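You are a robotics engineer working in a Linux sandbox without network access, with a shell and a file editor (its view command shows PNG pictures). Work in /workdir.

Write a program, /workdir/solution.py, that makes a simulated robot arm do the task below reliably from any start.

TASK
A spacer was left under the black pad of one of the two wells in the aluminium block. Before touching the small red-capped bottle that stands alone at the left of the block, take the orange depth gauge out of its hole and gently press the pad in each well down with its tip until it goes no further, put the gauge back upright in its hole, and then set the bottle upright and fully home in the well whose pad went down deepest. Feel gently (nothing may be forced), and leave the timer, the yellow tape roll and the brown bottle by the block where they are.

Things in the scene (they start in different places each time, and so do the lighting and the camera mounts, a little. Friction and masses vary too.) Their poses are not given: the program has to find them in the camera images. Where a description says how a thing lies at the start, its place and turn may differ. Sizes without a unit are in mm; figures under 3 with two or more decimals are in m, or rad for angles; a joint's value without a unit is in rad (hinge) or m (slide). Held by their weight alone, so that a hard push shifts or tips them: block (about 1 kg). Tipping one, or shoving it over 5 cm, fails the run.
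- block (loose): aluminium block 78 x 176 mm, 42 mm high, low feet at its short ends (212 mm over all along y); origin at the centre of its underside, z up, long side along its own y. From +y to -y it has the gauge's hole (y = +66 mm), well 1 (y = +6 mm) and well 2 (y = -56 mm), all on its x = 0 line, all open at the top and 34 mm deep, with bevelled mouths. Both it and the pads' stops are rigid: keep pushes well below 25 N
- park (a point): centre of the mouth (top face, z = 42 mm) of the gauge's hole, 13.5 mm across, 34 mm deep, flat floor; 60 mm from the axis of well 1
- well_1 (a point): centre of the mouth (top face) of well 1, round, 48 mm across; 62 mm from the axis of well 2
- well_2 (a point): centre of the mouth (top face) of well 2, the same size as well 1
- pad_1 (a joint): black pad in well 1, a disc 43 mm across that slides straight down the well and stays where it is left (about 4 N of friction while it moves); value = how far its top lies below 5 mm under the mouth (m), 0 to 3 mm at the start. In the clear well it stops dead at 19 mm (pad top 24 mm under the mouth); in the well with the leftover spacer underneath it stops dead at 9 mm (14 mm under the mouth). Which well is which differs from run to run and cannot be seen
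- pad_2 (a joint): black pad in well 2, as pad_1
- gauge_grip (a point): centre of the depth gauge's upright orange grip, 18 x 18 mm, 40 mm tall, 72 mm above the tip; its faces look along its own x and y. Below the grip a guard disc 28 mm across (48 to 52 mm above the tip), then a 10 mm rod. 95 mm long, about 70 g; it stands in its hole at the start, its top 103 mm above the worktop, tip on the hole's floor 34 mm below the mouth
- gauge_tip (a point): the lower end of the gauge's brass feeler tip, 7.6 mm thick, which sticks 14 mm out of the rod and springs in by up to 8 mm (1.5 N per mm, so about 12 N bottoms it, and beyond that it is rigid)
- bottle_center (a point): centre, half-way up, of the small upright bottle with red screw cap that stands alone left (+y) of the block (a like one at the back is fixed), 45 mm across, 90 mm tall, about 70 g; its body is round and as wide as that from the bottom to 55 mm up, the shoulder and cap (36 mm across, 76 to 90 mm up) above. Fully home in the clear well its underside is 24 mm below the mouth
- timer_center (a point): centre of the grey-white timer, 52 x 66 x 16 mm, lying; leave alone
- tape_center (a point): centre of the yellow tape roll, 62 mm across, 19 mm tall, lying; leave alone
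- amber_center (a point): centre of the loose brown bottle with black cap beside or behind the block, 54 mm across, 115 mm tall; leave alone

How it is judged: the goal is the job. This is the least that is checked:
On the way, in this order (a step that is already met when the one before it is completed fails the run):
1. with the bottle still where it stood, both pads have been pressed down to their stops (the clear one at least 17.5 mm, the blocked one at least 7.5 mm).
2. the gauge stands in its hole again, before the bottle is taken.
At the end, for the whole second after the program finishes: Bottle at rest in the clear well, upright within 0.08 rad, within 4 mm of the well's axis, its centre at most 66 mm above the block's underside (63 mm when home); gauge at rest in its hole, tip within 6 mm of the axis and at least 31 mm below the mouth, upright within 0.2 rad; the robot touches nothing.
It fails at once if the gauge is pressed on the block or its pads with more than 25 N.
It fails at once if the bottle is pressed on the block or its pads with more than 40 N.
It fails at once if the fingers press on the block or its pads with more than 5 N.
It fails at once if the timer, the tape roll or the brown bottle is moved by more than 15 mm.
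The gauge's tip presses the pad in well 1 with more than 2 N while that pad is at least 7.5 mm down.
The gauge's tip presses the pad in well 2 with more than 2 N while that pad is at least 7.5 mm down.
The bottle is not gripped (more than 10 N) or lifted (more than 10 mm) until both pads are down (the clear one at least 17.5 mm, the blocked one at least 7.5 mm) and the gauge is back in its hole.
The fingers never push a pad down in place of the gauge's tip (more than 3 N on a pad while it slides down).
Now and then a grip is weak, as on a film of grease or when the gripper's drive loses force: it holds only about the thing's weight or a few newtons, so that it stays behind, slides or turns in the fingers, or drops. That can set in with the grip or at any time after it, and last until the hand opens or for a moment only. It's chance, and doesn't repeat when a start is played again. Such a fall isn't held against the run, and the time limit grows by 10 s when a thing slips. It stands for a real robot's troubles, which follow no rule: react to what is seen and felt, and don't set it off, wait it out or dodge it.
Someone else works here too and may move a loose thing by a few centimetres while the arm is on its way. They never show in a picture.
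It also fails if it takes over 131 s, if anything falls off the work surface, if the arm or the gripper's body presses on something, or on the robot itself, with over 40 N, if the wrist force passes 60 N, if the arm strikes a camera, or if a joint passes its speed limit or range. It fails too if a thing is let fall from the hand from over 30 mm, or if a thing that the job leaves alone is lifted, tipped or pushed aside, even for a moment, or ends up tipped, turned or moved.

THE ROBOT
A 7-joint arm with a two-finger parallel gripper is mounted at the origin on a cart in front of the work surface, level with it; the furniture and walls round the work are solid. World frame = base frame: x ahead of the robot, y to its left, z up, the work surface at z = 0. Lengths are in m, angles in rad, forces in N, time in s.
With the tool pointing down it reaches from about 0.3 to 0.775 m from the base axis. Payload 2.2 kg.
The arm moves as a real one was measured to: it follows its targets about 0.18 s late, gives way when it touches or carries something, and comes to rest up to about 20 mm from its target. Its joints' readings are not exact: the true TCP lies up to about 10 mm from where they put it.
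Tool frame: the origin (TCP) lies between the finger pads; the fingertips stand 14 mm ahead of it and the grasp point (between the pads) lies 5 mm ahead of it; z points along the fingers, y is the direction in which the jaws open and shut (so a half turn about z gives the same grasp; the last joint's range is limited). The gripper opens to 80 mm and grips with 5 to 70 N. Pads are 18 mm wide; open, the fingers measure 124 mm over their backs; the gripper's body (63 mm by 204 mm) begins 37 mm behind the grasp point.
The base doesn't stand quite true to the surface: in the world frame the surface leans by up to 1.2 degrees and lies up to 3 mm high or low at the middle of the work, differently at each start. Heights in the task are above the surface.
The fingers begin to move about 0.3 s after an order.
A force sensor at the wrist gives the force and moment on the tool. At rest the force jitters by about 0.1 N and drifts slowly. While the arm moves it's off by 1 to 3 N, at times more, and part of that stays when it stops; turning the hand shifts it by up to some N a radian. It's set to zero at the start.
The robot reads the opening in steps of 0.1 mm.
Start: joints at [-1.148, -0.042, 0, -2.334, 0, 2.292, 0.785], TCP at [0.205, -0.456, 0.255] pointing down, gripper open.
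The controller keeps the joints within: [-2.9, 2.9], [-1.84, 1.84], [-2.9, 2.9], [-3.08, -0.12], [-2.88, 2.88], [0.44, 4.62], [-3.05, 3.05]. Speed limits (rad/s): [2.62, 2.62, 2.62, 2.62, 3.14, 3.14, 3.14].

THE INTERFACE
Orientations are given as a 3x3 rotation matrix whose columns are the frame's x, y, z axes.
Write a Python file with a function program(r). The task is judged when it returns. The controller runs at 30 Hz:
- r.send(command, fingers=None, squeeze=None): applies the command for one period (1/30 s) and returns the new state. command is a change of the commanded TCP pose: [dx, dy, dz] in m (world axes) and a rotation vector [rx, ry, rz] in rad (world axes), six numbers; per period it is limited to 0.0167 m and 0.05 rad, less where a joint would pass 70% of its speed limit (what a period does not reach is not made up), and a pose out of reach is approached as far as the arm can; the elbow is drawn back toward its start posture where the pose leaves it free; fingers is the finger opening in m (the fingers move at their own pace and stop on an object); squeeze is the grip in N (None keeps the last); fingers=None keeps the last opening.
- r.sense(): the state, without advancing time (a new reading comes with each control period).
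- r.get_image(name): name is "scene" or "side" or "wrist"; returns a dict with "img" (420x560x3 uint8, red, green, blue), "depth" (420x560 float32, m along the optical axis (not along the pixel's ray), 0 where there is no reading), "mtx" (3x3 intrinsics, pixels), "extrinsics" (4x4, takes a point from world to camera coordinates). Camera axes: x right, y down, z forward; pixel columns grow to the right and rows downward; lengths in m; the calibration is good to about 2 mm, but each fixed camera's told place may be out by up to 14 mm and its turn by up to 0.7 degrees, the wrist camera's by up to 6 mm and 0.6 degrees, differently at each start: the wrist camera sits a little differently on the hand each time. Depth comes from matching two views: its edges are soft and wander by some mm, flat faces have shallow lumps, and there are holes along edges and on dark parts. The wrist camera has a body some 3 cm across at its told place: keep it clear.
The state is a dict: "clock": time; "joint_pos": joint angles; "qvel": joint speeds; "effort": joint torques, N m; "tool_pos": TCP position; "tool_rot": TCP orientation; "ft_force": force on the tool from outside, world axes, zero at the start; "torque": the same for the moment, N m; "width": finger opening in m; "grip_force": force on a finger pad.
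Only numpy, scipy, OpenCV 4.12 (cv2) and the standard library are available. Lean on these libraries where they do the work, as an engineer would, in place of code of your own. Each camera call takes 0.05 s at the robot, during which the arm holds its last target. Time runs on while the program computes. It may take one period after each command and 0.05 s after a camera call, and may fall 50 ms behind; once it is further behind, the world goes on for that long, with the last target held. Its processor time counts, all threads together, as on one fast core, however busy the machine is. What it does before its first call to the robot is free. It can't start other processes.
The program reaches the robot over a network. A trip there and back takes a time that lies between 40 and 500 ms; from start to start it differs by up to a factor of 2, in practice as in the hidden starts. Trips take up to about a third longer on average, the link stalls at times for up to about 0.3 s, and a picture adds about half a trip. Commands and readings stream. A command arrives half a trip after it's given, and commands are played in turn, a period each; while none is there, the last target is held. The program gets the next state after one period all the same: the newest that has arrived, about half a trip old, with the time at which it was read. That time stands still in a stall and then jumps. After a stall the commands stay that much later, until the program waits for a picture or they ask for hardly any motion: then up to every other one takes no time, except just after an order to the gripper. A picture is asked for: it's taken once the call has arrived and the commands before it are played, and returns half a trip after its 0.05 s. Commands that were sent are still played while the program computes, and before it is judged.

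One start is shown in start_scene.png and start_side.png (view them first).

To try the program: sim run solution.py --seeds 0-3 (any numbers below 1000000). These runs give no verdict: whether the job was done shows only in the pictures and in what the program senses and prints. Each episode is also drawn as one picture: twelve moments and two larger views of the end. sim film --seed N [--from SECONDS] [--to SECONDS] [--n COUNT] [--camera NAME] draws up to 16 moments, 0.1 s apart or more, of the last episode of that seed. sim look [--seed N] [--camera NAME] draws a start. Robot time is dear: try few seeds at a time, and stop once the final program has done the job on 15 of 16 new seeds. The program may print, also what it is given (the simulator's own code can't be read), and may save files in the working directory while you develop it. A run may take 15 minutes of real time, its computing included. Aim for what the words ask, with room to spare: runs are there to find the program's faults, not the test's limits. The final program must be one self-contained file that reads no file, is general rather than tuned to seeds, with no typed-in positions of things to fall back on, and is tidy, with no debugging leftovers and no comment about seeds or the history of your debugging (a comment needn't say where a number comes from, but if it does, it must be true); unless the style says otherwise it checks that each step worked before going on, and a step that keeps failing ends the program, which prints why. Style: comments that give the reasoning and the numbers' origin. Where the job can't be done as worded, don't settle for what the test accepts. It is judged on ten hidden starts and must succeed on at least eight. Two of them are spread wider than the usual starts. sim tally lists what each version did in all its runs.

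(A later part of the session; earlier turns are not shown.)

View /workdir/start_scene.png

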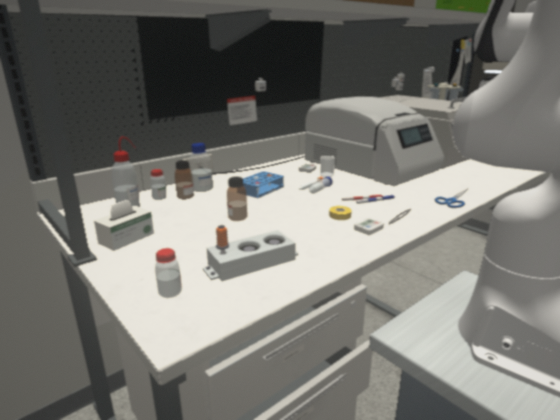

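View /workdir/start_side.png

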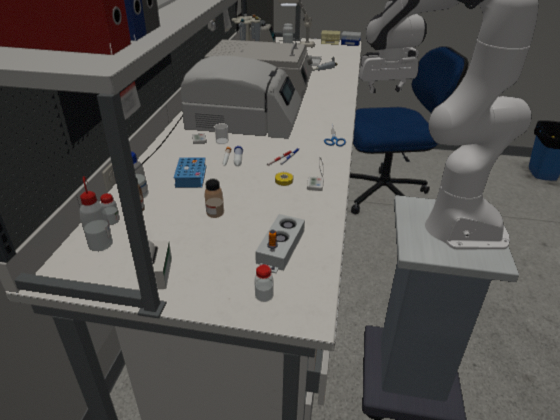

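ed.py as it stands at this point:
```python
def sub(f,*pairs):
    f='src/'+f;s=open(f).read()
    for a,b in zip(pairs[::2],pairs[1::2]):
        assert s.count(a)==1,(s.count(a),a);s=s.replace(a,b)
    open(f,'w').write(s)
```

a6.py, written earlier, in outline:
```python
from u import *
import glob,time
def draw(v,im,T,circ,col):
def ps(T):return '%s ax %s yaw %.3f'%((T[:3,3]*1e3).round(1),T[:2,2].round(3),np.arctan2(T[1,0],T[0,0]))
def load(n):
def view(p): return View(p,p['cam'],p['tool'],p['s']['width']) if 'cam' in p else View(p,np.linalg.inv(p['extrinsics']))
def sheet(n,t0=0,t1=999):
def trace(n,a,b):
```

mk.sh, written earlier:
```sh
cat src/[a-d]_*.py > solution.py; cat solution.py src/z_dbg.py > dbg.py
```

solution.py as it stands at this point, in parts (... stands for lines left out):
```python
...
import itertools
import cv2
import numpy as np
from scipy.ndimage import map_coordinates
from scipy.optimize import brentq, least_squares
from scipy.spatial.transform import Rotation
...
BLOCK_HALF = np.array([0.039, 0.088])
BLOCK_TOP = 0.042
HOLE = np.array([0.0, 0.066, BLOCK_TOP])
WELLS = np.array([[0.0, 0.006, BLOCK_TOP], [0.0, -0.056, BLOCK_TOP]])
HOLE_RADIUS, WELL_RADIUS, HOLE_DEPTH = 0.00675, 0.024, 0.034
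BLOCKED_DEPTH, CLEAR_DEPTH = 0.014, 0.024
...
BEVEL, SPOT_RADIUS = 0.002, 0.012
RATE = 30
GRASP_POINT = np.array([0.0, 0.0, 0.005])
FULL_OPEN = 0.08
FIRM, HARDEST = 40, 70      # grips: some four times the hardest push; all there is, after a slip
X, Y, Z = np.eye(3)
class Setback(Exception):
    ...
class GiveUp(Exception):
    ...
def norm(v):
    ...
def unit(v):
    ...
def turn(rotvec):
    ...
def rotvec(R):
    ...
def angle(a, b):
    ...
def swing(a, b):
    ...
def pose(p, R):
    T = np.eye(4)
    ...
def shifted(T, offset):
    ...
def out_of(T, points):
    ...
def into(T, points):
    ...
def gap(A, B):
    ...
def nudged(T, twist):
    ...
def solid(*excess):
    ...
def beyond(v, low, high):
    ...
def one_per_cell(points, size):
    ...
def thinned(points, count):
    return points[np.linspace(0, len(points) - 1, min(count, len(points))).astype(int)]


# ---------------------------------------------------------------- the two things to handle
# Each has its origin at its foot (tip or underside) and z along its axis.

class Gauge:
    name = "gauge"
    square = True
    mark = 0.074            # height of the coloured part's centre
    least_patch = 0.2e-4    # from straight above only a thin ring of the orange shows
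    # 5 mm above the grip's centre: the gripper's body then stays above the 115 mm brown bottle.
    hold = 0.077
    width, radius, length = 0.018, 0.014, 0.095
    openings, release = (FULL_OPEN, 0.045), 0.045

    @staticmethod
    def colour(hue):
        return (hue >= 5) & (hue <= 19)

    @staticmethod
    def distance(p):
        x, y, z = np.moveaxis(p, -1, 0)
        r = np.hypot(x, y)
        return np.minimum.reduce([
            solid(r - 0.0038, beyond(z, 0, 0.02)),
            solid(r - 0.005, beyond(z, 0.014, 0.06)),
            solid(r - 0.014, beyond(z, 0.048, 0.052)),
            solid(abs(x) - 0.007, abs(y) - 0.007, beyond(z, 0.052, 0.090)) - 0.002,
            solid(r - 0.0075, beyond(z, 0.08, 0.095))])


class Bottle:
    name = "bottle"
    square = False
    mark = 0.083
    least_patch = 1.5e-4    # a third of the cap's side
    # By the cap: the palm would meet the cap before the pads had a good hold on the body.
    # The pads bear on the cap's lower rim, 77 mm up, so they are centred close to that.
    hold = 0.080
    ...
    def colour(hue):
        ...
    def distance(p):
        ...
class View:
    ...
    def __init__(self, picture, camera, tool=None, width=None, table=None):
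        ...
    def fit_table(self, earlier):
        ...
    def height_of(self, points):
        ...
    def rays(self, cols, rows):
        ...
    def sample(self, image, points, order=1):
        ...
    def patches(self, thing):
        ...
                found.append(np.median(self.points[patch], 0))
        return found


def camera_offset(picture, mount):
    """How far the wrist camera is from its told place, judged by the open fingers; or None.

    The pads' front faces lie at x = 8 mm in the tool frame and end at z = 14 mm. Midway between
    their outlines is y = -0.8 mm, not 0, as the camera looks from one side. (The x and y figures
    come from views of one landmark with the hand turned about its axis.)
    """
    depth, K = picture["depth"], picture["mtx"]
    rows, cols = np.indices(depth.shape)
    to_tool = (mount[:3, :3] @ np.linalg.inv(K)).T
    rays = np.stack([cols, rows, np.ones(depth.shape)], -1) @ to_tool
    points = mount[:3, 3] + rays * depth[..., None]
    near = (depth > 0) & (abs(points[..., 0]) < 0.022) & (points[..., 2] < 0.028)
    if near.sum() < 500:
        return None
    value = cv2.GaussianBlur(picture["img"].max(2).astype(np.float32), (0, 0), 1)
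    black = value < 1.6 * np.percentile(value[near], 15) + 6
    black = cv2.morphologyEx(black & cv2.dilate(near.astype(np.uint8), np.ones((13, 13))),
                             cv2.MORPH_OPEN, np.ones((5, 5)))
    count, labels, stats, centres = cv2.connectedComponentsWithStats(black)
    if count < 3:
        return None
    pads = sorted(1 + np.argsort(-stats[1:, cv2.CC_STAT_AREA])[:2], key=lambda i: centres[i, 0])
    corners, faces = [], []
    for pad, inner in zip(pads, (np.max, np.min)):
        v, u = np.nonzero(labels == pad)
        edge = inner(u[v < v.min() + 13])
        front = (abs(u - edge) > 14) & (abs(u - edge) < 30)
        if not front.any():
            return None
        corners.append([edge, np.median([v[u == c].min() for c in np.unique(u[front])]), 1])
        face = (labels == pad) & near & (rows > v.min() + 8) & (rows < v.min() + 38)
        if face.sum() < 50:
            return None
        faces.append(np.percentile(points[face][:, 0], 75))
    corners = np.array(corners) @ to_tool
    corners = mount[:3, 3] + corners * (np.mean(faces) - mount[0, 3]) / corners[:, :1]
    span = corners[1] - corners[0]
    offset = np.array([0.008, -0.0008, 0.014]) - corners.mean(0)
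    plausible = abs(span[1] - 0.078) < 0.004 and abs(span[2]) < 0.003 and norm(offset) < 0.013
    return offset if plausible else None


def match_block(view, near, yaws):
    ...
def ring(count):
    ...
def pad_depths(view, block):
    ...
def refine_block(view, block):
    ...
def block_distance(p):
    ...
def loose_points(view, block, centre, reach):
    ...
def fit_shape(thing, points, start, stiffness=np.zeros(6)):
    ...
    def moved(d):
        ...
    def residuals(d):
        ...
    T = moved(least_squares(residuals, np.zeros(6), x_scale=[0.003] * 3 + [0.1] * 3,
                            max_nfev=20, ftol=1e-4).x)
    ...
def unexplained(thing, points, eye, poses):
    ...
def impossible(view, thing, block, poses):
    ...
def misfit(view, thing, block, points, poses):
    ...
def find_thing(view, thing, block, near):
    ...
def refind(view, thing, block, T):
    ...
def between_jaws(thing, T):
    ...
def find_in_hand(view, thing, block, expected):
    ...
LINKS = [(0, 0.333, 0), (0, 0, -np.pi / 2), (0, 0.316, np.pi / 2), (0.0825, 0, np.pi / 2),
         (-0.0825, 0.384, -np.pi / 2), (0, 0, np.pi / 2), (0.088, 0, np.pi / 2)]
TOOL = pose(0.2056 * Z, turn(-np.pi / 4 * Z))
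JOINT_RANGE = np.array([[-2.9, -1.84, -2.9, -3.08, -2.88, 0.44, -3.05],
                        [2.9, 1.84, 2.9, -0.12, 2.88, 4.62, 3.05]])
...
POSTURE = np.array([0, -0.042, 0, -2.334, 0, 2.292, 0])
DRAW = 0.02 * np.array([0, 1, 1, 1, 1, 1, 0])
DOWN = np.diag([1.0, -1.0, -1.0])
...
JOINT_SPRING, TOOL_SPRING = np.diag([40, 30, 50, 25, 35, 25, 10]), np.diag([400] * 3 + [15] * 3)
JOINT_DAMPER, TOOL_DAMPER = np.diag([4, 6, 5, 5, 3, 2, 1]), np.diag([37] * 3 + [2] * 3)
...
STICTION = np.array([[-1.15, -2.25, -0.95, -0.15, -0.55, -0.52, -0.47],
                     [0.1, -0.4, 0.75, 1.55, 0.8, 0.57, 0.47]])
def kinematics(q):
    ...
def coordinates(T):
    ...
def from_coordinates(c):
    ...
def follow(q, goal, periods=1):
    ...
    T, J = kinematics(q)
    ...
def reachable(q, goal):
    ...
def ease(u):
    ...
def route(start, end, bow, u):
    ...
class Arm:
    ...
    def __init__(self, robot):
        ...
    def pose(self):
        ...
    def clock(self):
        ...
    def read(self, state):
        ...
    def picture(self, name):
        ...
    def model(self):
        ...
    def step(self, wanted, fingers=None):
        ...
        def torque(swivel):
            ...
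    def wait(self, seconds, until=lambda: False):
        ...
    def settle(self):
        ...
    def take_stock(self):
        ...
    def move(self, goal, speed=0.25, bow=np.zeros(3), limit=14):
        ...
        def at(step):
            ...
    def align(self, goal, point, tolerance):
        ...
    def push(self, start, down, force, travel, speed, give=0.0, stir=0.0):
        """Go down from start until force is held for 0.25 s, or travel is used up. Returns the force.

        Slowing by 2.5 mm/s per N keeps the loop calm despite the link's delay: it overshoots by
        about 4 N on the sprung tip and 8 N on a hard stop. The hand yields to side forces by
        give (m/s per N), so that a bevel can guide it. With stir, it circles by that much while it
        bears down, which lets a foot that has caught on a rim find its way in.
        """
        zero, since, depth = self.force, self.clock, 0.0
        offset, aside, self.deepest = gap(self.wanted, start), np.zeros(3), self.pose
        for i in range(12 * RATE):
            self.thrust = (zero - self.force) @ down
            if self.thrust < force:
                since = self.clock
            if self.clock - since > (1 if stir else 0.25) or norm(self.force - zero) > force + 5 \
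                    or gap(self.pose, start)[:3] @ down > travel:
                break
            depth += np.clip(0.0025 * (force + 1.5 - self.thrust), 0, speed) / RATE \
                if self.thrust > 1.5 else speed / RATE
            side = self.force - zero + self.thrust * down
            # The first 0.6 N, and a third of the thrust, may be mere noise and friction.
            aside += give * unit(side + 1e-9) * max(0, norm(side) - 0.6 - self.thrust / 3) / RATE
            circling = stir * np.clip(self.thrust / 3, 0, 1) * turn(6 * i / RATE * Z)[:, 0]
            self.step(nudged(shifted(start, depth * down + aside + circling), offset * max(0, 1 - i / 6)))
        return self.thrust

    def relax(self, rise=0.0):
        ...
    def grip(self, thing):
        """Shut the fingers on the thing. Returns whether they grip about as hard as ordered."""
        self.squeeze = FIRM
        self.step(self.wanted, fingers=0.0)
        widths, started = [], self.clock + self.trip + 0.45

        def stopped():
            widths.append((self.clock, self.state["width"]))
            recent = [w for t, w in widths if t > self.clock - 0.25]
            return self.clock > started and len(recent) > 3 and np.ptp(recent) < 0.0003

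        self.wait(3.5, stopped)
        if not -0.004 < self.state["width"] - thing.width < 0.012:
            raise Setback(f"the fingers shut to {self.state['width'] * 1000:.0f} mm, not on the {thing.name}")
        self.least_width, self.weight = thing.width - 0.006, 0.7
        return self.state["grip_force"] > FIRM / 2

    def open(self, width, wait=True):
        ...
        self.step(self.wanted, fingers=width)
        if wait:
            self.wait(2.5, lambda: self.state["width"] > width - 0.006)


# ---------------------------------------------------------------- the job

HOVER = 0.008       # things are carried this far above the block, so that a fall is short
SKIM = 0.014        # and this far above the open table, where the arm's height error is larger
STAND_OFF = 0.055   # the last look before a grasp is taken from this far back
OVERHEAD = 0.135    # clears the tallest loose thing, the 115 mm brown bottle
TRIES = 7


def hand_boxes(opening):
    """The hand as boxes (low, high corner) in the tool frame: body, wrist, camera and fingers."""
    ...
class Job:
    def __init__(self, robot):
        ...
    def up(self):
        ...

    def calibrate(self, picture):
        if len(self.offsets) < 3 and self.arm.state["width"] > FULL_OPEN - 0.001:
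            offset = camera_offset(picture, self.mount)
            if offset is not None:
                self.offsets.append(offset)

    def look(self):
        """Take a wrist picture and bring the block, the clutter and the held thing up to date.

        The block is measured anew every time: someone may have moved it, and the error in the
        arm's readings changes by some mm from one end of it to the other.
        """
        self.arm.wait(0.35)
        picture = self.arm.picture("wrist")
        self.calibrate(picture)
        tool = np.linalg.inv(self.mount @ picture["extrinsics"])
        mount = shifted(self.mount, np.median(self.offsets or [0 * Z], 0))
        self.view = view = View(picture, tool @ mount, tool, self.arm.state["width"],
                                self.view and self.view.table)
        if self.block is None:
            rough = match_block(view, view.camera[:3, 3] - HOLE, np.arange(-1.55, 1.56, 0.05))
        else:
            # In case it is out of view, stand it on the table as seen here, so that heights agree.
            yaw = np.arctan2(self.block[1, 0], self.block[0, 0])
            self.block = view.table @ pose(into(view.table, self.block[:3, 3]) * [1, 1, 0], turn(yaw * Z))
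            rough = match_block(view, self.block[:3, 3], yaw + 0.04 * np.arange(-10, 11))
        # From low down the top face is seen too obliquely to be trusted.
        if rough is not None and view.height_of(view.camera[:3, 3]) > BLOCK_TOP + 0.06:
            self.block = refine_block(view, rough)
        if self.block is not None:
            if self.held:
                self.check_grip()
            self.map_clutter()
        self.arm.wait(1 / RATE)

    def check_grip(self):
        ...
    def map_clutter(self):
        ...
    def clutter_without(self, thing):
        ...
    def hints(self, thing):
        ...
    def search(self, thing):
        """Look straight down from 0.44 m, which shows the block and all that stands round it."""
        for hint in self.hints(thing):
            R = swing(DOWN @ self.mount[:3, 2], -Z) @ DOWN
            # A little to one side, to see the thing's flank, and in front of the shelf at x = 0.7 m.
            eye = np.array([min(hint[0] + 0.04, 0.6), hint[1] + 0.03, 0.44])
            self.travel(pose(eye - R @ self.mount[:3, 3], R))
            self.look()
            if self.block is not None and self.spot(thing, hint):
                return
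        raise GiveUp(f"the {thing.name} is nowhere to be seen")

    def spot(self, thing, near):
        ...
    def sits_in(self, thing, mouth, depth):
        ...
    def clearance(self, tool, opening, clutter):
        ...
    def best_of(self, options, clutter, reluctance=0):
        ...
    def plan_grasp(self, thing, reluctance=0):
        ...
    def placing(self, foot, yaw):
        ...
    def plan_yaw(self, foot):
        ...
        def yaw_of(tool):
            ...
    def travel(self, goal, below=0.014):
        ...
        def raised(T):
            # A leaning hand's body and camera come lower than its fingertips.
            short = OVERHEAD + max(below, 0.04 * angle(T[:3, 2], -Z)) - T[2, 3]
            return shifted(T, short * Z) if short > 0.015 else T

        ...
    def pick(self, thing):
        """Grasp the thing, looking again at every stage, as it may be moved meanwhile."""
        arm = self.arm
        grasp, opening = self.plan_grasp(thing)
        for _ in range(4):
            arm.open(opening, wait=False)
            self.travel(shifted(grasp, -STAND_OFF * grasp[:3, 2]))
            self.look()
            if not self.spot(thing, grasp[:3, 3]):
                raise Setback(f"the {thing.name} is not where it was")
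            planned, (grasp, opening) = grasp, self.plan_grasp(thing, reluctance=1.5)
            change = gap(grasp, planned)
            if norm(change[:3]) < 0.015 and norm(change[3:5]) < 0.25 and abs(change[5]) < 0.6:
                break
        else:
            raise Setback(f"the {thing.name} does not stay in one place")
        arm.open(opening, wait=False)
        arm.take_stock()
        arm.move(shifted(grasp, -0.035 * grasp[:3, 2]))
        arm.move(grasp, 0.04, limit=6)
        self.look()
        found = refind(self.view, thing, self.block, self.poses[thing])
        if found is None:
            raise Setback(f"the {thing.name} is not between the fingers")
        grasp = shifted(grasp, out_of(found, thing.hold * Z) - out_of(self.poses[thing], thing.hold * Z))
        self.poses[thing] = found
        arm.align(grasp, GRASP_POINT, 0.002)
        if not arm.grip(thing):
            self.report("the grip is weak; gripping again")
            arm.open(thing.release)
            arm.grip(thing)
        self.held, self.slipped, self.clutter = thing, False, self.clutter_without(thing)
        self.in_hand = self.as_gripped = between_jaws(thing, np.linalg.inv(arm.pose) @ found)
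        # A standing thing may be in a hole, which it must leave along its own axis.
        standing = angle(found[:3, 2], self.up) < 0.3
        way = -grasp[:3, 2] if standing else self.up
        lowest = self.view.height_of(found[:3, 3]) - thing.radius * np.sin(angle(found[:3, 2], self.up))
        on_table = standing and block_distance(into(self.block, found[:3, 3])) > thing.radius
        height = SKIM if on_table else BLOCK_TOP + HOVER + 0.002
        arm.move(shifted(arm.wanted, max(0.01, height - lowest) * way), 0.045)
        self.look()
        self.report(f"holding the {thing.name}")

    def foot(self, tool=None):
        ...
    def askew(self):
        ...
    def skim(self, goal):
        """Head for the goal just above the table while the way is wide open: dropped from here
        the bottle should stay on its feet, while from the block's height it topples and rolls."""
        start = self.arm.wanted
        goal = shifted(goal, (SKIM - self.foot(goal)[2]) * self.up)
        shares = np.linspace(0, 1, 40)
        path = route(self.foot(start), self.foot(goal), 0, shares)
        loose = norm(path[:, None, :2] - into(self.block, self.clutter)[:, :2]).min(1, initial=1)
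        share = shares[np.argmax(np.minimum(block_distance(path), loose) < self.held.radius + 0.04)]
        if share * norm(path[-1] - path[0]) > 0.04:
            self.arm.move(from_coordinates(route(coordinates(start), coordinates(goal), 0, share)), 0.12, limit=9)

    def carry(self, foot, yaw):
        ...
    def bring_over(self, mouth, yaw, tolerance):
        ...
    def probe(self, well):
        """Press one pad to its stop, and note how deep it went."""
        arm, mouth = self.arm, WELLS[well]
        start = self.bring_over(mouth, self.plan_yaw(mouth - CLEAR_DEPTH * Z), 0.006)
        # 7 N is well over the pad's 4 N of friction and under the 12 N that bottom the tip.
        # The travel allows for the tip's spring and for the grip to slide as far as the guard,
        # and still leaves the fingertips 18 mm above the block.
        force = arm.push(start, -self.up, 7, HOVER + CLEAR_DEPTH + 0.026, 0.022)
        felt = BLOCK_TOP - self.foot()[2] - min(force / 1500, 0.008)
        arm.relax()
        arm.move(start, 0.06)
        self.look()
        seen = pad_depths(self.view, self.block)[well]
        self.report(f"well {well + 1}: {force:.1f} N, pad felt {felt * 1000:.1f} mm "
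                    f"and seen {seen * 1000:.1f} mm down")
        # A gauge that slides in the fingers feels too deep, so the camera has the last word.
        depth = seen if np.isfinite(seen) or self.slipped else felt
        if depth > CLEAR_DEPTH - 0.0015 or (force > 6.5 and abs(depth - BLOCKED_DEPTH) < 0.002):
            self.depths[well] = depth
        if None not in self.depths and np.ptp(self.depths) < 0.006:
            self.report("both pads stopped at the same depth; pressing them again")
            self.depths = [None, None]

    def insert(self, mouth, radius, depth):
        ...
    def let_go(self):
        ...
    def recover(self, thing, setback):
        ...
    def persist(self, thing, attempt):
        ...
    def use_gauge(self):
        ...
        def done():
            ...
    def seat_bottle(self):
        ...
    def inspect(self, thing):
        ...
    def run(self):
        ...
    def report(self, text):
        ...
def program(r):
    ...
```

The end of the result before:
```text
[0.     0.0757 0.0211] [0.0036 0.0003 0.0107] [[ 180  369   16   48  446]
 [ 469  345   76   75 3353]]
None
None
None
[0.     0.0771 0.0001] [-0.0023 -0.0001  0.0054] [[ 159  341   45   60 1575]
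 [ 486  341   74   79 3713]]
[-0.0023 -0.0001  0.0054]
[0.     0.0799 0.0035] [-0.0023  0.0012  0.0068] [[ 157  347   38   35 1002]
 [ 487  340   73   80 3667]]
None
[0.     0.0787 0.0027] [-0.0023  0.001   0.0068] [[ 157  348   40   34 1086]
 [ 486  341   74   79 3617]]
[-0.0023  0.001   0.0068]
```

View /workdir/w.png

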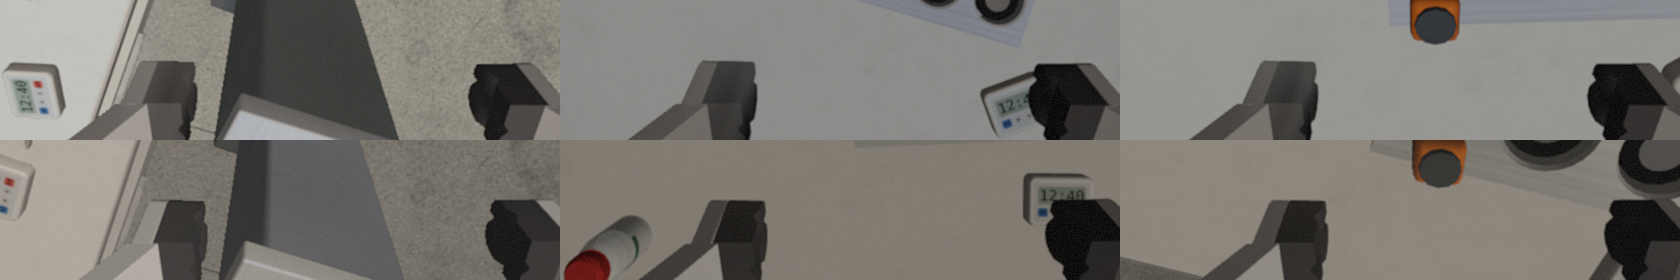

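```bash
cd /workdir; python3 - <<'E'
from ed import sub
sub('b_see.py','''    black = value < 1.6 * np.percentile(value[near], 15) + 6
    black = cv2.morphologyEx(black & cv2.dilate(near.astype(np.uint8), np.ones((13, 13))),
                             cv2.MORPH_OPEN, np.ones((5, 5)))
    count, labels, stats, centres = cv2.connectedComponentsWithStats(black)''','''    # The outline is taken from colour, where it is sharp. Even in glare a pad is darker than its ground.
    about, around = (cv2.dilate(near.astype(np.uint8), np.ones((n, n))) for n in (13, 41))
    dark = about & (value < 0.7 * np.median(value[around > about]))
    count, labels, stats, centres = cv2.connectedComponentsWithStats(
        cv2.morphologyEx(dark, cv2.MORPH_OPEN, np.ones((5, 5))))''',
"face = (labels == pad) & near & (rows > v.min() + 8) & (rows < v.min() + 38)","face = (labels == pad) & near & (abs(rows - v.min() - 23) < 15) & (abs(cols - edge) < 45)",
"np.array([0.008, -0.0008, 0.014])","np.array([0.0083, -0.0008, 0.01])",
'''    The pads' front faces lie at x = 8 mm in the tool frame and end at z = 14 mm. Midway between
    their outlines is y = -0.8 mm, not 0, as the camera looks from one side. (The x and y figures
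    come from views of one landmark with the hand turned about its axis.)''','''    The pads' front faces lie at about x = 8 mm in the tool frame and are seen to end at z = 10 mm.
    Midway between their outlines is y = -0.8 mm, not 0, as the camera looks from one side.
    x and y come from views of one landmark with the hand turned about its axis; z is the value
    for which the offsets of many mountings average to nothing.''')
sub('a_head.py',"    # 5 mm above the grip's centre: the gripper's body then stays above the 115 mm brown bottle.\n    hold = 0.077","    # A little above the grip's centre, which puts the gripper's body above the 115 mm brown bottle.\n    hold = 0.075","hold = 0.080","hold = 0.076")
sub('c_arm.py','''        widths, started = [], self.clock + self.trip + 0.45

        def stopped():
            widths.append((self.clock, self.state["width"]))
            recent = [w for t, w in widths if t > self.clock - 0.25]
            return self.clock > started and len(recent) > 3 and np.ptp(recent) < 0.0003
''','''        widths, opening = {}, self.state["width"]

        def stopped():
            # Readings are keyed by their time, as a stalled link repeats the last one.
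            widths[self.clock] = self.state["width"]
            recent = [w for t, w in widths.items() if t > self.clock - 0.25]
            return len(recent) > 4 and np.ptp(recent) < 0.0003 and recent[-1] < opening - 0.003
''',"on the sprung tip and 8 N on a hard stop","on the sprung tip, up to 10 N on a hard stop")
sub('d_job.py',"HOVER = 0.008 ","HOVER = 0.010 ","STAND_OFF = 0.055","STAND_OFF = 0.065",
"- T[2, 3]\n            return shifted(T, short * Z) if short > 0.015","- T[2, 3]\n            return shifted(T, short * Z) if short > 0.01",
"def look(self):","def look(self, near=None):","view.camera[:3, 3] - HOLE,","near - HOLE,",
"to the other.\n","to the other. The first time,\n        it is sought about the place near where the gauge was sighted.\n",
"            self.look()\n            if self.block is not None and","            self.look(hint)\n            if self.block is not None and",
'''while the way is wide open: dropped from here
        the bottle should stay on its feet, while from the block's height it topples and rolls."""''','''while the way is wide open, so that a bottle
        that slips out has less of a fall to send it rolling."""''',
"fingertips 18 mm above","fingertips over 10 mm above","HOVER + CLEAR_DEPTH + 0.026","HOVER + CLEAR_DEPTH + 0.024")
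E
sh mk.sh; python3 - <<'E'
from a6 import *
A=[]
for f in sorted(glob.glob('d/r*.pkl')):
    L,I=load(f[3:-4]);s=I[0]['s'];M=np.linalg.inv(I[0]['extrinsics']@pose(s['tool_pos'],s['tool_rot']))
    O=[camera_offset(p,M) for p in I[:5] if p['n']=='wrist'];A.append(np.median([o for o in O if o is not None],0))
    print(f,[None if o is None else (o*1e3).round(1).tolist() for o in O])
print(np.mean(A,0)*1e3,np.std(A,0)*1e3)
E
sed -n '/^class Job/,$p' solution.py; awk 'length>110' solution.py
```

```text
d/r10212.pkl [[-5.2, 4.3, -3.9], [-5.2, 4.2, -3.9], [-5.2, 4.2, -4.1], None]
d/r24696.pkl [[-0.2, -0.2, 3.5], [-0.3, -0.5, 3.0], [-0.2, -0.4, 3.1], None]
d/r25506.pkl [[-0.9, -2.2, 0.1], [-0.9, -2.1, -0.1], [-0.9, -2.2, -0.1], None]
d/r25777.pkl [[-3.1, 0.1, 0.1], [-3.2, 0.1, -0.2], [-3.1, 0.5, -1.0], None]
d/r26554.pkl [[1.3, -0.5, -3.0], [1.2, -0.7, -3.0], [1.3, -0.8, -3.0], None]
d/r42216.pkl [[3.7, -1.3, -2.8], [3.7, -1.3, -2.8], [3.7, -1.4, -2.9], None]
d/r54157.pkl [[1.3, -1.3, -0.0], [1.3, -1.1, -0.0], [1.3, -1.3, -0.0], None]
d/r55691.pkl [[2.4, 3.6, -3.6], [2.4, 3.5, -3.7], [2.5, 3.5, -3.8], None]
d/r58119.pkl [[-4.9, 1.4, 2.3], [-4.9, 1.4, 1.9], [-4.9, 1.3, 1.9], None]
d/r63033.pkl [[1.4, 1.3, 2.3], [1.4, 0.8, 1.3], [1.4, 1.3, 2.3], None]
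d/r64026.pkl [[0.7, 3.3, -1.1], [0.7, 3.8, -1.4], [0.8, 3.1, -1.5], None]
d/r66220.pkl [[-0.9, -2.4, 1.3], [-1.0, -3.3, 0.2], [-1.0, -3.3, 0.2], None]
d/r66923.pkl [[-1.8, -0.1, -6.1], [-1.8, -0.2, -6.3], [-1.8, -0.1, -6.3], None]
d/r67704.pkl [[-3.4, 0.6, 2.1], [-3.5, 0.5, 2.0], [-3.4, 0.5, 1.9], None]
d/r74744.pkl [[-4.8, -1.2, -4.2], [-4.7, -1.3, -4.4], [-4.8, -1.2, -4.3], None]
d/r75826.pkl [[-1.5, -1.8, 2.9], [-1.4, -1.7, 2.5], [-1.5, -1.8, 2.6], None]
d/r78054.pkl [[1.9, -0.6, 3.1], [1.9, -0.7, 2.9], [1.9, -0.7, 2.8], None]
d/r79917.pkl [[0.0, 2.4, 0.4], [-0.0, 2.6, 0.3], [-0.1, 2.7, -0.6], None]
d/r80802.pkl [[-1.9, -0.2, 0.9], [-1.9, -0.6, -0.3], [-1.9, -0.2, 0.7], None]
d/r84642.pkl [[-2.7, 5.3, 2.2], [-2.7, 5.1, 2.2], [-2.7, 5.3, 2.2], None]
[-0.9282  0.4437 -0.3735] [2.5031 2.2329 2.6971]
class Job:
    def __init__(self, robot):
        self.arm = Arm(robot)
        picture = self.arm.picture("wrist")
        self.mount = np.linalg.inv(picture["extrinsics"] @ self.arm.pose)
        self.offsets = []
        self.calibrate(picture)
        self.view = self.block = None
        self.clutter = np.zeros((0, 3))     # points seen on loose things
        self.poses = {}                     # where each thing was last known to be
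        self.held = self.in_hand = self.as_gripped = None
        self.slipped = False
        self.depths = [None, None]

    @property
    def up(self):
        return self.view.up

    # ------------------------------------------------------------ looking

    def calibrate(self, picture):
        if len(self.offsets) < 3 and self.arm.state["width"] > FULL_OPEN - 0.001:
            offset = camera_offset(picture, self.mount)
            if offset is not None:
                self.offsets.append(offset)

    def look(self, near=None):
        """Take a wrist picture and bring the block, the clutter and the held thing up to date.

        The block is measured anew every time: someone may have moved it, and the error in the
        arm's readings changes by some mm from one end of it to the other. The first time,
        it is sought about the place near where the gauge was sighted.
        """
        self.arm.wait(0.35)
        picture = self.arm.picture("wrist")
        self.calibrate(picture)
        tool = np.linalg.inv(self.mount @ picture["extrinsics"])
        mount = shifted(self.mount, np.median(self.offsets or [0 * Z], 0))
        self.view = view = View(picture, tool @ mount, tool, self.arm.state["width"],
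                                self.view and self.view.table)
        if self.block is None:
            rough = match_block(view, near - HOLE, np.arange(-1.55, 1.56, 0.05))
        else:
            # In case it is out of view, stand it on the table as seen here, so that heights agree.
            yaw = np.arctan2(self.block[1, 0], self.block[0, 0])
            self.block = view.table @ pose(into(view.table, self.block[:3, 3]) * [1, 1, 0], turn(yaw * Z))
            rough = match_block(view, self.block[:3, 3], yaw + 0.04 * np.arange(-10, 11))
        # From low down the top face is seen too obliquely to be trusted.
        if rough is not None and view.height_of(view.camera[:3, 3]) > BLOCK_TOP + 0.06:
            self.block = refine_block(view, rough)
        if self.block is not None:
            if self.held:
                self.check_grip()
            self.map_clutter()
        self.arm.wait(1 / RATE)

    def check_grip(self):
        thing, found = self.held, find_in_hand(self.view, self.held, self.block, self.in_hand)
        if found is None:
            raise Setback(f"the {thing.name} does not show between the fingers")
        self.in_hand, self.poses[thing] = found, self.view.tool @ found
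        shift = into(self.as_gripped, out_of(found, thing.hold * Z)) - thing.hold * Z
        # Being pushed deeper into the fingers does no harm: the gauge's guard then takes the load.
        slide = norm(np.r_[shift[:2], min(shift[2], 0)])
        twist = angle(found[:3, 2], self.as_gripped[:3, 2])
        if not self.slipped and (slide > 0.004 or twist > 0.15):
            self.report(f"the {thing.name} has slid {slide * 1000:.0f} mm and turned {twist:.2f} rad")
            self.slipped, self.arm.squeeze = True, HARDEST

    def map_clutter(self):
        """Add what is seen to the map of loose things, and drop what is seen to have gone."""
        view, old = self.view, self.clutter
        gone = view.sample(view.depth, old, 0) > into(view.camera, old)[:, 2] + 0.008
        points = np.vstack([loose_points(view, self.block, view.tool[:3, 3], 0.5)[::3], old[~gone]])
        points = one_per_cell(points, 0.005)
        keep = (norm(points[:, :2]) > 0.25) & (block_distance(into(self.block, points)) > 0.006)
        for low, high in hand_boxes(view.width):
            keep &= beyond(into(view.tool, points), low, high).max(1) > 0.008
        self.clutter = points[keep]
        if self.held:
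            self.clutter = self.clutter_without(self.held)

    def clutter_without(self, thing):
        return self.clutter[thing.distance(into(self.poses[thing], self.clutter)) > 0.012]

    def hints(self, thing):
        """Places to look for the thing: where it last was, then where a fixed camera sees its colour."""
        known = thing in self.poses
        near = self.poses[thing][:3, 3] if known else 0 * Z
        if known:
            yield near
        for name in ("side", "scene"):
            picture = self.arm.picture(name)
            view = View(picture, np.linalg.inv(picture["extrinsics"]))
            if self.view is None:
                # The arm is still out of the way: note tall fixtures, such as the shelf's post.
                tall = view.points[view.firm & (beyond(view.height, OVERHEAD, 0.35) < 0)]
                self.clutter = tall[(tall[:, 0] > 0.5) & (norm(tall) < 1)]
            # Until it is handled the thing stands, which tells it from pens of the same colour.
            patches = [p for p in view.patches(thing) if known or view.height_of(p) > 0.05]
            yield from sorted(patches, key=lambda p: norm(p - near))[:2]

    def search(self, thing):
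        """Look straight down from 0.44 m, which shows the block and all that stands round it."""
        for hint in self.hints(thing):
            R = swing(DOWN @ self.mount[:3, 2], -Z) @ DOWN
            # A little to one side, to see the thing's flank, and in front of the shelf at x = 0.7 m.
            eye = np.array([min(hint[0] + 0.04, 0.6), hint[1] + 0.03, 0.44])
            self.travel(pose(eye - R @ self.mount[:3, 3], R))
            self.look(hint)
            if self.block is not None and self.spot(thing, hint):
                return
        raise GiveUp(f"the {thing.name} is nowhere to be seen")

    def spot(self, thing, near):
        found = find_thing(self.view, thing, self.block, near)
        if found is not None:
            self.poses[thing] = found
        return found is not None

    def sits_in(self, thing, mouth, depth):
        """Whether the thing's last measured pose is upright and on the floor of that hole."""
        T = np.linalg.inv(self.block) @ self.poses[thing]
        off = T[:3, 3] + depth * T[:3, 2] - mouth
        return norm(off[:2]) < 0.006 and abs(off[2]) < 0.003 \
            and angle(T[:3, 2], Z) < (0.18 if thing is Gauge else 0.08)

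    # ------------------------------------------------------------ planning

    def clearance(self, tool, opening, clutter):
        """The hand's least distance from the table and block, and from the clutter."""
        boxes = hand_boxes(opening)
        low, high = boxes[:, :1], boxes[:, 1:]
        lattice = np.array(list(itertools.product((0, 0.5, 1), np.linspace(0, 1, 6), (0, 0.5, 1))))
        hull = into(self.block, out_of(tool, low + lattice * (high - low)))
        excess = beyond(into(tool, clutter), low, high)
        return min(hull[..., 2].min(), block_distance(hull).min()), solid(*excess.T).min(initial=1)

    def best_of(self, options, clutter, reluctance=0):
        """Of (cost, tool pose, opening), the cheapest that is in reach and leaves the hand room.

        reluctance is an extra cost per rad of turning the hand from how it is now.
        """
        now, rated = coordinates(self.arm.wanted), []
        clutter = thinned(clutter[norm(clutter - options[0][1][:3, 3]) < 0.22], 900)
        turns = np.array([coordinates(T)[3:] - now[3:] for _, T, _ in options])
        costs = [cost for cost, _, _ in options] + 0.15 * abs(turns[:, 2]) + reluctance * norm(turns)
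        for i in np.argsort(costs):
            cost, (_, T, opening) = costs[i], options[i]
            if rated and cost > rated[-1][0]:
                break
            fixed, loose = self.clearance(T, opening, clutter)
            cost += 100 * max(0, 0.005 - fixed) + 60 * max(0, 0.018 - loose)
            at_hand = norm(turns[i]) < 0.2 and norm(T[:3, 3] - now[:3]) < 0.08
            if fixed > 0.001 and loose > 0.002 and (not rated or cost < rated[-1][0]) \
                    and (at_hand or reachable(self.arm.state["joint_pos"], T)):
                rated.append((cost, T, opening))
        if not rated:
            raise Setback("there is no room for the hand")
        return rated[-1][1:]

    def plan_grasp(self, thing, reluctance=0):
        """A tool pose and opening. A standing thing is taken along its axis. A fallen one is taken
        askew, so that the hand's lean is shared between picking it up and standing it up."""
        T = self.poses[thing]
        centre, axis = out_of(T, thing.hold * Z), T[:3, 2]
        lean = angle(axis, self.up)
        if lean < 0.3:
            # A lean of under 0.05 rad is within the fit's error.
            axis = self.up if lean < 0.05 else axis
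            jaws = ring(4 if thing.square else 24) @ T[:3, :3].T
            skews, rises = (0,), (0,)
        else:
            level = unit(np.cross(axis, self.up))
            jaws, skews, rises = (level, -level), np.arange(0, 1.55, 0.15), (0, 0.003, 0.006)
        options = []
        for jaw, skew, rise, opening in itertools.product(jaws, skews, rises, thing.openings):
            z = turn(skew * level) @ -axis if skew else -axis
            y = unit(jaw - (jaw @ z) * z)
            R = np.c_[np.cross(y, z), y, z]
            tilt = angle(-z, self.up)
            # The camera should be on the upper side, from where it sees the thing.
            cost = skew ** 2 + 0.7 * tilt ** 2 + 40 * rise + 0.1 * (opening < FULL_OPEN) - 0.5 * R[2, 0]
            if tilt < 1.1:
                options.append((cost, pose(centre + rise * self.up - R @ GRASP_POINT, R), opening))
        return self.best_of(options, self.clutter_without(thing), reluctance)

    def placing(self, foot, yaw):
        """The tool pose that holds the thing upright with its foot at a point of the block's frame."""
        R = self.view.table[:3, :3] @ turn(yaw * Z)
        return pose(out_of(self.block, foot), R) @ np.linalg.inv(self.in_hand)

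    def plan_yaw(self, foot):
        """The turn of the held thing that leaves the hand room to let go of it at foot."""
        def yaw_of(tool):
            across = tool[:3, :3] @ self.in_hand[:3, 1]
            return np.arctan2(-across[0], across[1])

        options = [(0, self.placing(foot, yaw_of(self.arm.wanted) + d), self.held.release)
                   for d in np.arange(24) * np.pi / 12]
        return yaw_of(self.best_of(options, self.clutter)[0])

    # ------------------------------------------------------------ handling

    def travel(self, goal, below=0.014):
        """Go to the goal over the top of everything; below is how far things hang under the TCP."""
        def raised(T):
            # A leaning hand's body and camera come lower than its fingertips.
            short = OVERHEAD + max(below, 0.04 * angle(T[:3, 2], -Z)) - T[2, 3]
            return shifted(T, short * Z) if short > 0.01 else T

        start = self.arm.wanted
        change = gap(goal, start)
        if norm(change[:3]) > 0.03 or norm(change[3:]) > 0.4:
            for T in (start, goal):
                if raised(T) is not T:
                    self.arm.move(raised(T))
        self.arm.move(goal, 0.3)

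    def pick(self, thing):
        """Grasp the thing, looking again at every stage, as it may be moved meanwhile."""
        arm = self.arm
        grasp, opening = self.plan_grasp(thing)
        for _ in range(4):
            arm.open(opening, wait=False)
            self.travel(shifted(grasp, -STAND_OFF * grasp[:3, 2]))
            self.look()
            if not self.spot(thing, grasp[:3, 3]):
                raise Setback(f"the {thing.name} is not where it was")
            planned, (grasp, opening) = grasp, self.plan_grasp(thing, reluctance=1.5)
            change = gap(grasp, planned)
            if norm(change[:3]) < 0.015 and norm(change[3:5]) < 0.25 and abs(change[5]) < 0.6:
                break
        else:
            raise Setback(f"the {thing.name} does not stay in one place")
        arm.open(opening, wait=False)
        arm.take_stock()
        arm.move(shifted(grasp, -0.035 * grasp[:3, 2]))
        arm.move(grasp, 0.04, limit=6)
        self.look()
        found = refind(self.view, thing, self.block, self.poses[thing])
        if found is None:
            raise Setback(f"the {thing.name} is not between the fingers")
        grasp = shifted(grasp, out_of(found, thing.hold * Z) - out_of(self.poses[thing], thing.hold * Z))
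        self.poses[thing] = found
        arm.align(grasp, GRASP_POINT, 0.002)
        if not arm.grip(thing):
            self.report("the grip is weak; gripping again")
            arm.open(thing.release)
            arm.grip(thing)
        self.held, self.slipped, self.clutter = thing, False, self.clutter_without(thing)
        self.in_hand = self.as_gripped = between_jaws(thing, np.linalg.inv(arm.pose) @ found)
        # A standing thing may be in a hole, which it must leave along its own axis.
        standing = angle(found[:3, 2], self.up) < 0.3
        way = -grasp[:3, 2] if standing else self.up
        lowest = self.view.height_of(found[:3, 3]) - thing.radius * np.sin(angle(found[:3, 2], self.up))
        on_table = standing and block_distance(into(self.block, found[:3, 3])) > thing.radius
        height = SKIM if on_table else BLOCK_TOP + HOVER + 0.002
        arm.move(shifted(arm.wanted, max(0.01, height - lowest) * way), 0.045)
        self.look()
        self.report(f"holding the {thing.name}")

    def foot(self, tool=None):
        """The held thing's foot in the block's frame, now or at the given tool pose."""
        return into(self.block, out_of(self.arm.pose if tool is None else tool, self.in_hand[:3, 3]))

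    def askew(self):
        return angle(self.in_hand[:3, 2], -Z) > 0.25

    def skim(self, goal):
        """Head for the goal just above the table while the way is wide open, so that a bottle
        that slips out has less of a fall to send it rolling."""
        start = self.arm.wanted
        goal = shifted(goal, (SKIM - self.foot(goal)[2]) * self.up)
        shares = np.linspace(0, 1, 40)
        path = route(self.foot(start), self.foot(goal), 0, shares)
        loose = norm(path[:, None, :2] - into(self.block, self.clutter)[:, :2]).min(1, initial=1)
        share = shares[np.argmax(np.minimum(block_distance(path), loose) < self.held.radius + 0.04)]
        if share * norm(path[-1] - path[0]) > 0.04:
            self.arm.move(from_coordinates(route(coordinates(start), coordinates(goal), 0, share)), 0.12, limit=9)

    def carry(self, foot, yaw):
        """Take the held thing upright to foot: low, round what is in the way, or else over it."""
        arm, thing = self.arm, self.held
        arm.take_stock()
        goal = self.placing(foot, yaw)
        if self.foot()[2] < 2 * SKIM and not self.askew():
            self.skim(goal)
        short = BLOCK_TOP + HOVER - self.foot(arm.wanted)[2]
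        if short > 0.004:
            arm.move(shifted(arm.wanted, (short + 0.002) * self.up), 0.05)
        start, end = (out_of(T, self.in_hand[:3, 3]) for T in (arm.wanted, goal))
        if norm(end - start) < 0.03 and norm(gap(goal, arm.wanted)[3:]) < 0.4:
            return arm.move(goal)
        if norm(gap(goal, arm.wanted)[3:]) < 0.2 or max(angle(T[:3, 2], -Z) for T in (arm.wanted, goal)) < 0.4:
            tall = self.clutter[self.view.height_of(self.clutter) > BLOCK_TOP + 0.003, :2]
            side = unit(np.cross(Z, end - start))
            # Of two equal detours the one towards the robot comes first.
            side *= -np.sign(side @ end)
            for bow in (0, 0.03, -0.03, 0.05, 0.065, 0.08, -0.05, -0.065, -0.08, 0.1, -0.1):
                path = route(start, end, bow * side, np.linspace(0, 1, 30))
                room = norm(path[:, None, :2] - tall).min(1, initial=1) - thing.radius
                if room.min() > min(0.018, room[0] - 0.003, room[-1] - 0.003):
                    return arm.move(goal, 0.12, bow * side, limit=9)
        self.travel(goal, below=thing.hold)

    def bring_over(self, mouth, yaw, tolerance):
        """Hold the thing upright just over a mouth, as seen from there. Returns the tool's goal."""
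        foot = mouth + HOVER * Z
        tool = self.placing(foot, yaw)
        if tool[2, 0] > 0.3:
            # Leaning this way the camera looks past the mouth, so find the block from further back.
            self.carry(foot - 0.06 * unit(tool[:3, 2] @ self.block[:3, :3] * [1, 1, 0]), yaw)
            self.look()
        for _ in range(4):
            self.carry(foot, yaw)
            self.look()
            goal = self.placing(foot, yaw)
            if norm(self.foot() - foot) < 0.009 and norm(gap(goal, self.arm.pose)[3:]) < 0.1:
                self.arm.align(goal, self.in_hand[:3, 3], tolerance)
                return goal
        raise Setback(f"the {self.held.name} does not come to rest over its place")

    def probe(self, well):
        """Press one pad to its stop, and note how deep it went."""
        arm, mouth = self.arm, WELLS[well]
        start = self.bring_over(mouth, self.plan_yaw(mouth - CLEAR_DEPTH * Z), 0.006)
        # 7 N is well over the pad's 4 N of friction and under the 12 N that bottom the tip.
        # The travel allows for the tip's spring and for the grip to slide as far as the guard,
        # and still leaves the fingertips over 10 mm above the block.
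        force = arm.push(start, -self.up, 7, HOVER + CLEAR_DEPTH + 0.024, 0.022)
        felt = BLOCK_TOP - self.foot()[2] - min(force / 1500, 0.008)
        arm.relax()
        arm.move(start, 0.06)
        self.look()
        seen = pad_depths(self.view, self.block)[well]
        self.report(f"well {well + 1}: {force:.1f} N, pad felt {felt * 1000:.1f} mm "
                    f"and seen {seen * 1000:.1f} mm down")
        # A gauge that slides in the fingers feels too deep, so the camera has the last word.
        depth = seen if np.isfinite(seen) or self.slipped else felt
        if depth > CLEAR_DEPTH - 0.0015 or (force > 6.5 and abs(depth - BLOCKED_DEPTH) < 0.002):
            self.depths[well] = depth
        if None not in self.depths and np.ptp(self.depths) < 0.006:
            self.report("both pads stopped at the same depth; pressing them again")
            self.depths = [None, None]

    def insert(self, mouth, radius, depth):
        """Push the held thing home in a hole, and let go once it is seen to be there."""
        arm, thing = self.arm, self.held
        # The first try goes straight in, unless the foot is turned away out of the camera's sight.
        for stir in (0.004 if self.in_hand[0, 3] < -0.02 else 0, 0.004, 0.007):
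            off = self.foot() - mouth
            if off[2] < -0.003 and norm(off[:2]) < radius:
                start = arm.wanted
            else:
                start = self.bring_over(mouth, self.plan_yaw(mouth - depth * Z), 0.0015)
            travel = self.foot()[2] - BLOCK_TOP + depth + 0.008
            force = arm.push(start, -self.up, 4.5, travel, 0.018, 0.003, stir)
            arm.relax(min(force / 1500, 0.004) if thing is Gauge else 0)
            self.look()
            off, short = self.foot() - mouth, self.foot(arm.deepest)[2] - mouth[2] + depth
            if short < 0.004 and norm(off[:2]) < 0.012:
                # Easing off may have lifted it again; it is to be set down, not dropped.
                if off[2] + depth > 0.002:
                    arm.move(shifted(arm.wanted, -(off[2] + depth) * self.up), 0.02)
                return self.let_go()
            self.report(f"the {thing.name} stopped {short * 1000:.0f} mm short")
            arm.move(shifted(arm.wanted, (HOVER - off[2]) * self.up), 0.05)
            self.look()
        raise Setback(f"the {thing.name} does not go in")

    def let_go(self):
        """Open the fingers and draw the hand back along them."""
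        arm, width = self.arm, self.held.release if self.held else 0.03
        self.held = None
        arm.open(max(width, arm.state["width"]))
        arm.move(shifted(arm.wanted, -STAND_OFF * arm.wanted[:3, 2]), 0.08, limit=30)

    def recover(self, thing, setback):
        """Get clear after a setback and find out how things stand."""
        self.report(setback)
        arm = self.arm
        arm.relax()
        if self.held and arm.least_width:
            arm.move(shifted(arm.wanted, 0.01 * Z), limit=30)
            self.look()
            return
        if self.held:
            self.poses[thing] = arm.pose @ self.in_hand
        self.let_go()
        self.look()
        # Only a standing thing is fitted well enough from a chance view.
        if not self.spot(thing, self.poses[thing][:3, 3]) or angle(self.poses[thing][:3, 2], self.up) > 0.2:
            self.search(thing)

    def persist(self, thing, attempt):
        """Repeat attempt until it reports the work done."""
        setback = None
        for _ in range(TRIES):
            try:
                if setback:
                    self.recover(thing, setback)
                setback = None
                if attempt():
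                    return
            except Setback as trouble:
                setback = trouble
        raise GiveUp(f"the work with the {thing.name} failed {TRIES} times: {setback or 'it is not finished'}")

    # ------------------------------------------------------------ the steps

    def use_gauge(self):
        """Press the pads not yet done and park the gauge. A gauge that has slipped, or was picked
        up askew, is parked first, so that the next attempt starts with a fresh and square grip."""
        def done():
            return not self.held and None not in self.depths and self.sits_in(Gauge, HOLE, HOLE_DEPTH)

        if done():
            return True
        if not self.held:
            self.pick(Gauge)
        for well in (0, 1, 0, 1):
            if self.depths[well] is None and not self.slipped and not self.askew():
                self.probe(well)
        self.insert(HOLE, HOLE_RADIUS, HOLE_DEPTH)
        self.inspect(Gauge)
        return done()

    def seat_bottle(self):
        mouth = WELLS[np.argmax(self.depths)]
        if not self.held:
            if self.sits_in(Bottle, mouth, CLEAR_DEPTH):
                return True
            self.pick(Bottle)
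            if self.slipped and not self.askew() and block_distance(self.foot() * [1, 1, 0]) > 0.03:
                # Still over the place it came from: stand it there again rather than carry it loosely.
                self.arm.push(self.arm.wanted, -self.up, 2.5, self.foot()[2] + 0.003, 0.03)
                self.arm.relax()
                self.let_go()
                self.inspect(Bottle)
                return False
        self.insert(mouth, WELL_RADIUS, CLEAR_DEPTH)
        self.inspect(Bottle)
        return self.sits_in(Bottle, mouth, CLEAR_DEPTH)

    def inspect(self, thing):
        self.look()
        if not self.spot(thing, self.poses[thing][:3, 3]):
            raise Setback(f"the {thing.name} is not where it was put")

    def run(self):
        self.search(Gauge)
        self.spot(Bottle, self.block[:3, 3])
        self.persist(Gauge, self.use_gauge)
        self.report("the gauge is back in its hole")
        if Bottle not in self.poses:
            self.search(Bottle)
        self.persist(Bottle, self.seat_bottle)
        self.report(f"done: the bottle is home in well {np.argmax(self.depths) + 1}")

    def report(self, text):
        print(f"{self.arm.clock:5.1f} s  {text}")


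def program(r):
    cv2.setNumThreads(1)
    job = Job(r)
    try:
        job.run()
    except (GiveUp, Setback) as reason:
        job.report(f"stopped: {reason}")
            self.arm.move(from_coordinates(route(coordinates(start), coordinates(goal), 0, share)), 0.12, limit=9)
        if norm(gap(goal, arm.wanted)[3:]) < 0.2 or max(angle(T[:3, 2], -Z) for T in (arm.wanted, goal)) < 0.4:
        raise GiveUp(f"the work with the {thing.name} failed {TRIES} times: {setback or 'it is not finished'}")
```

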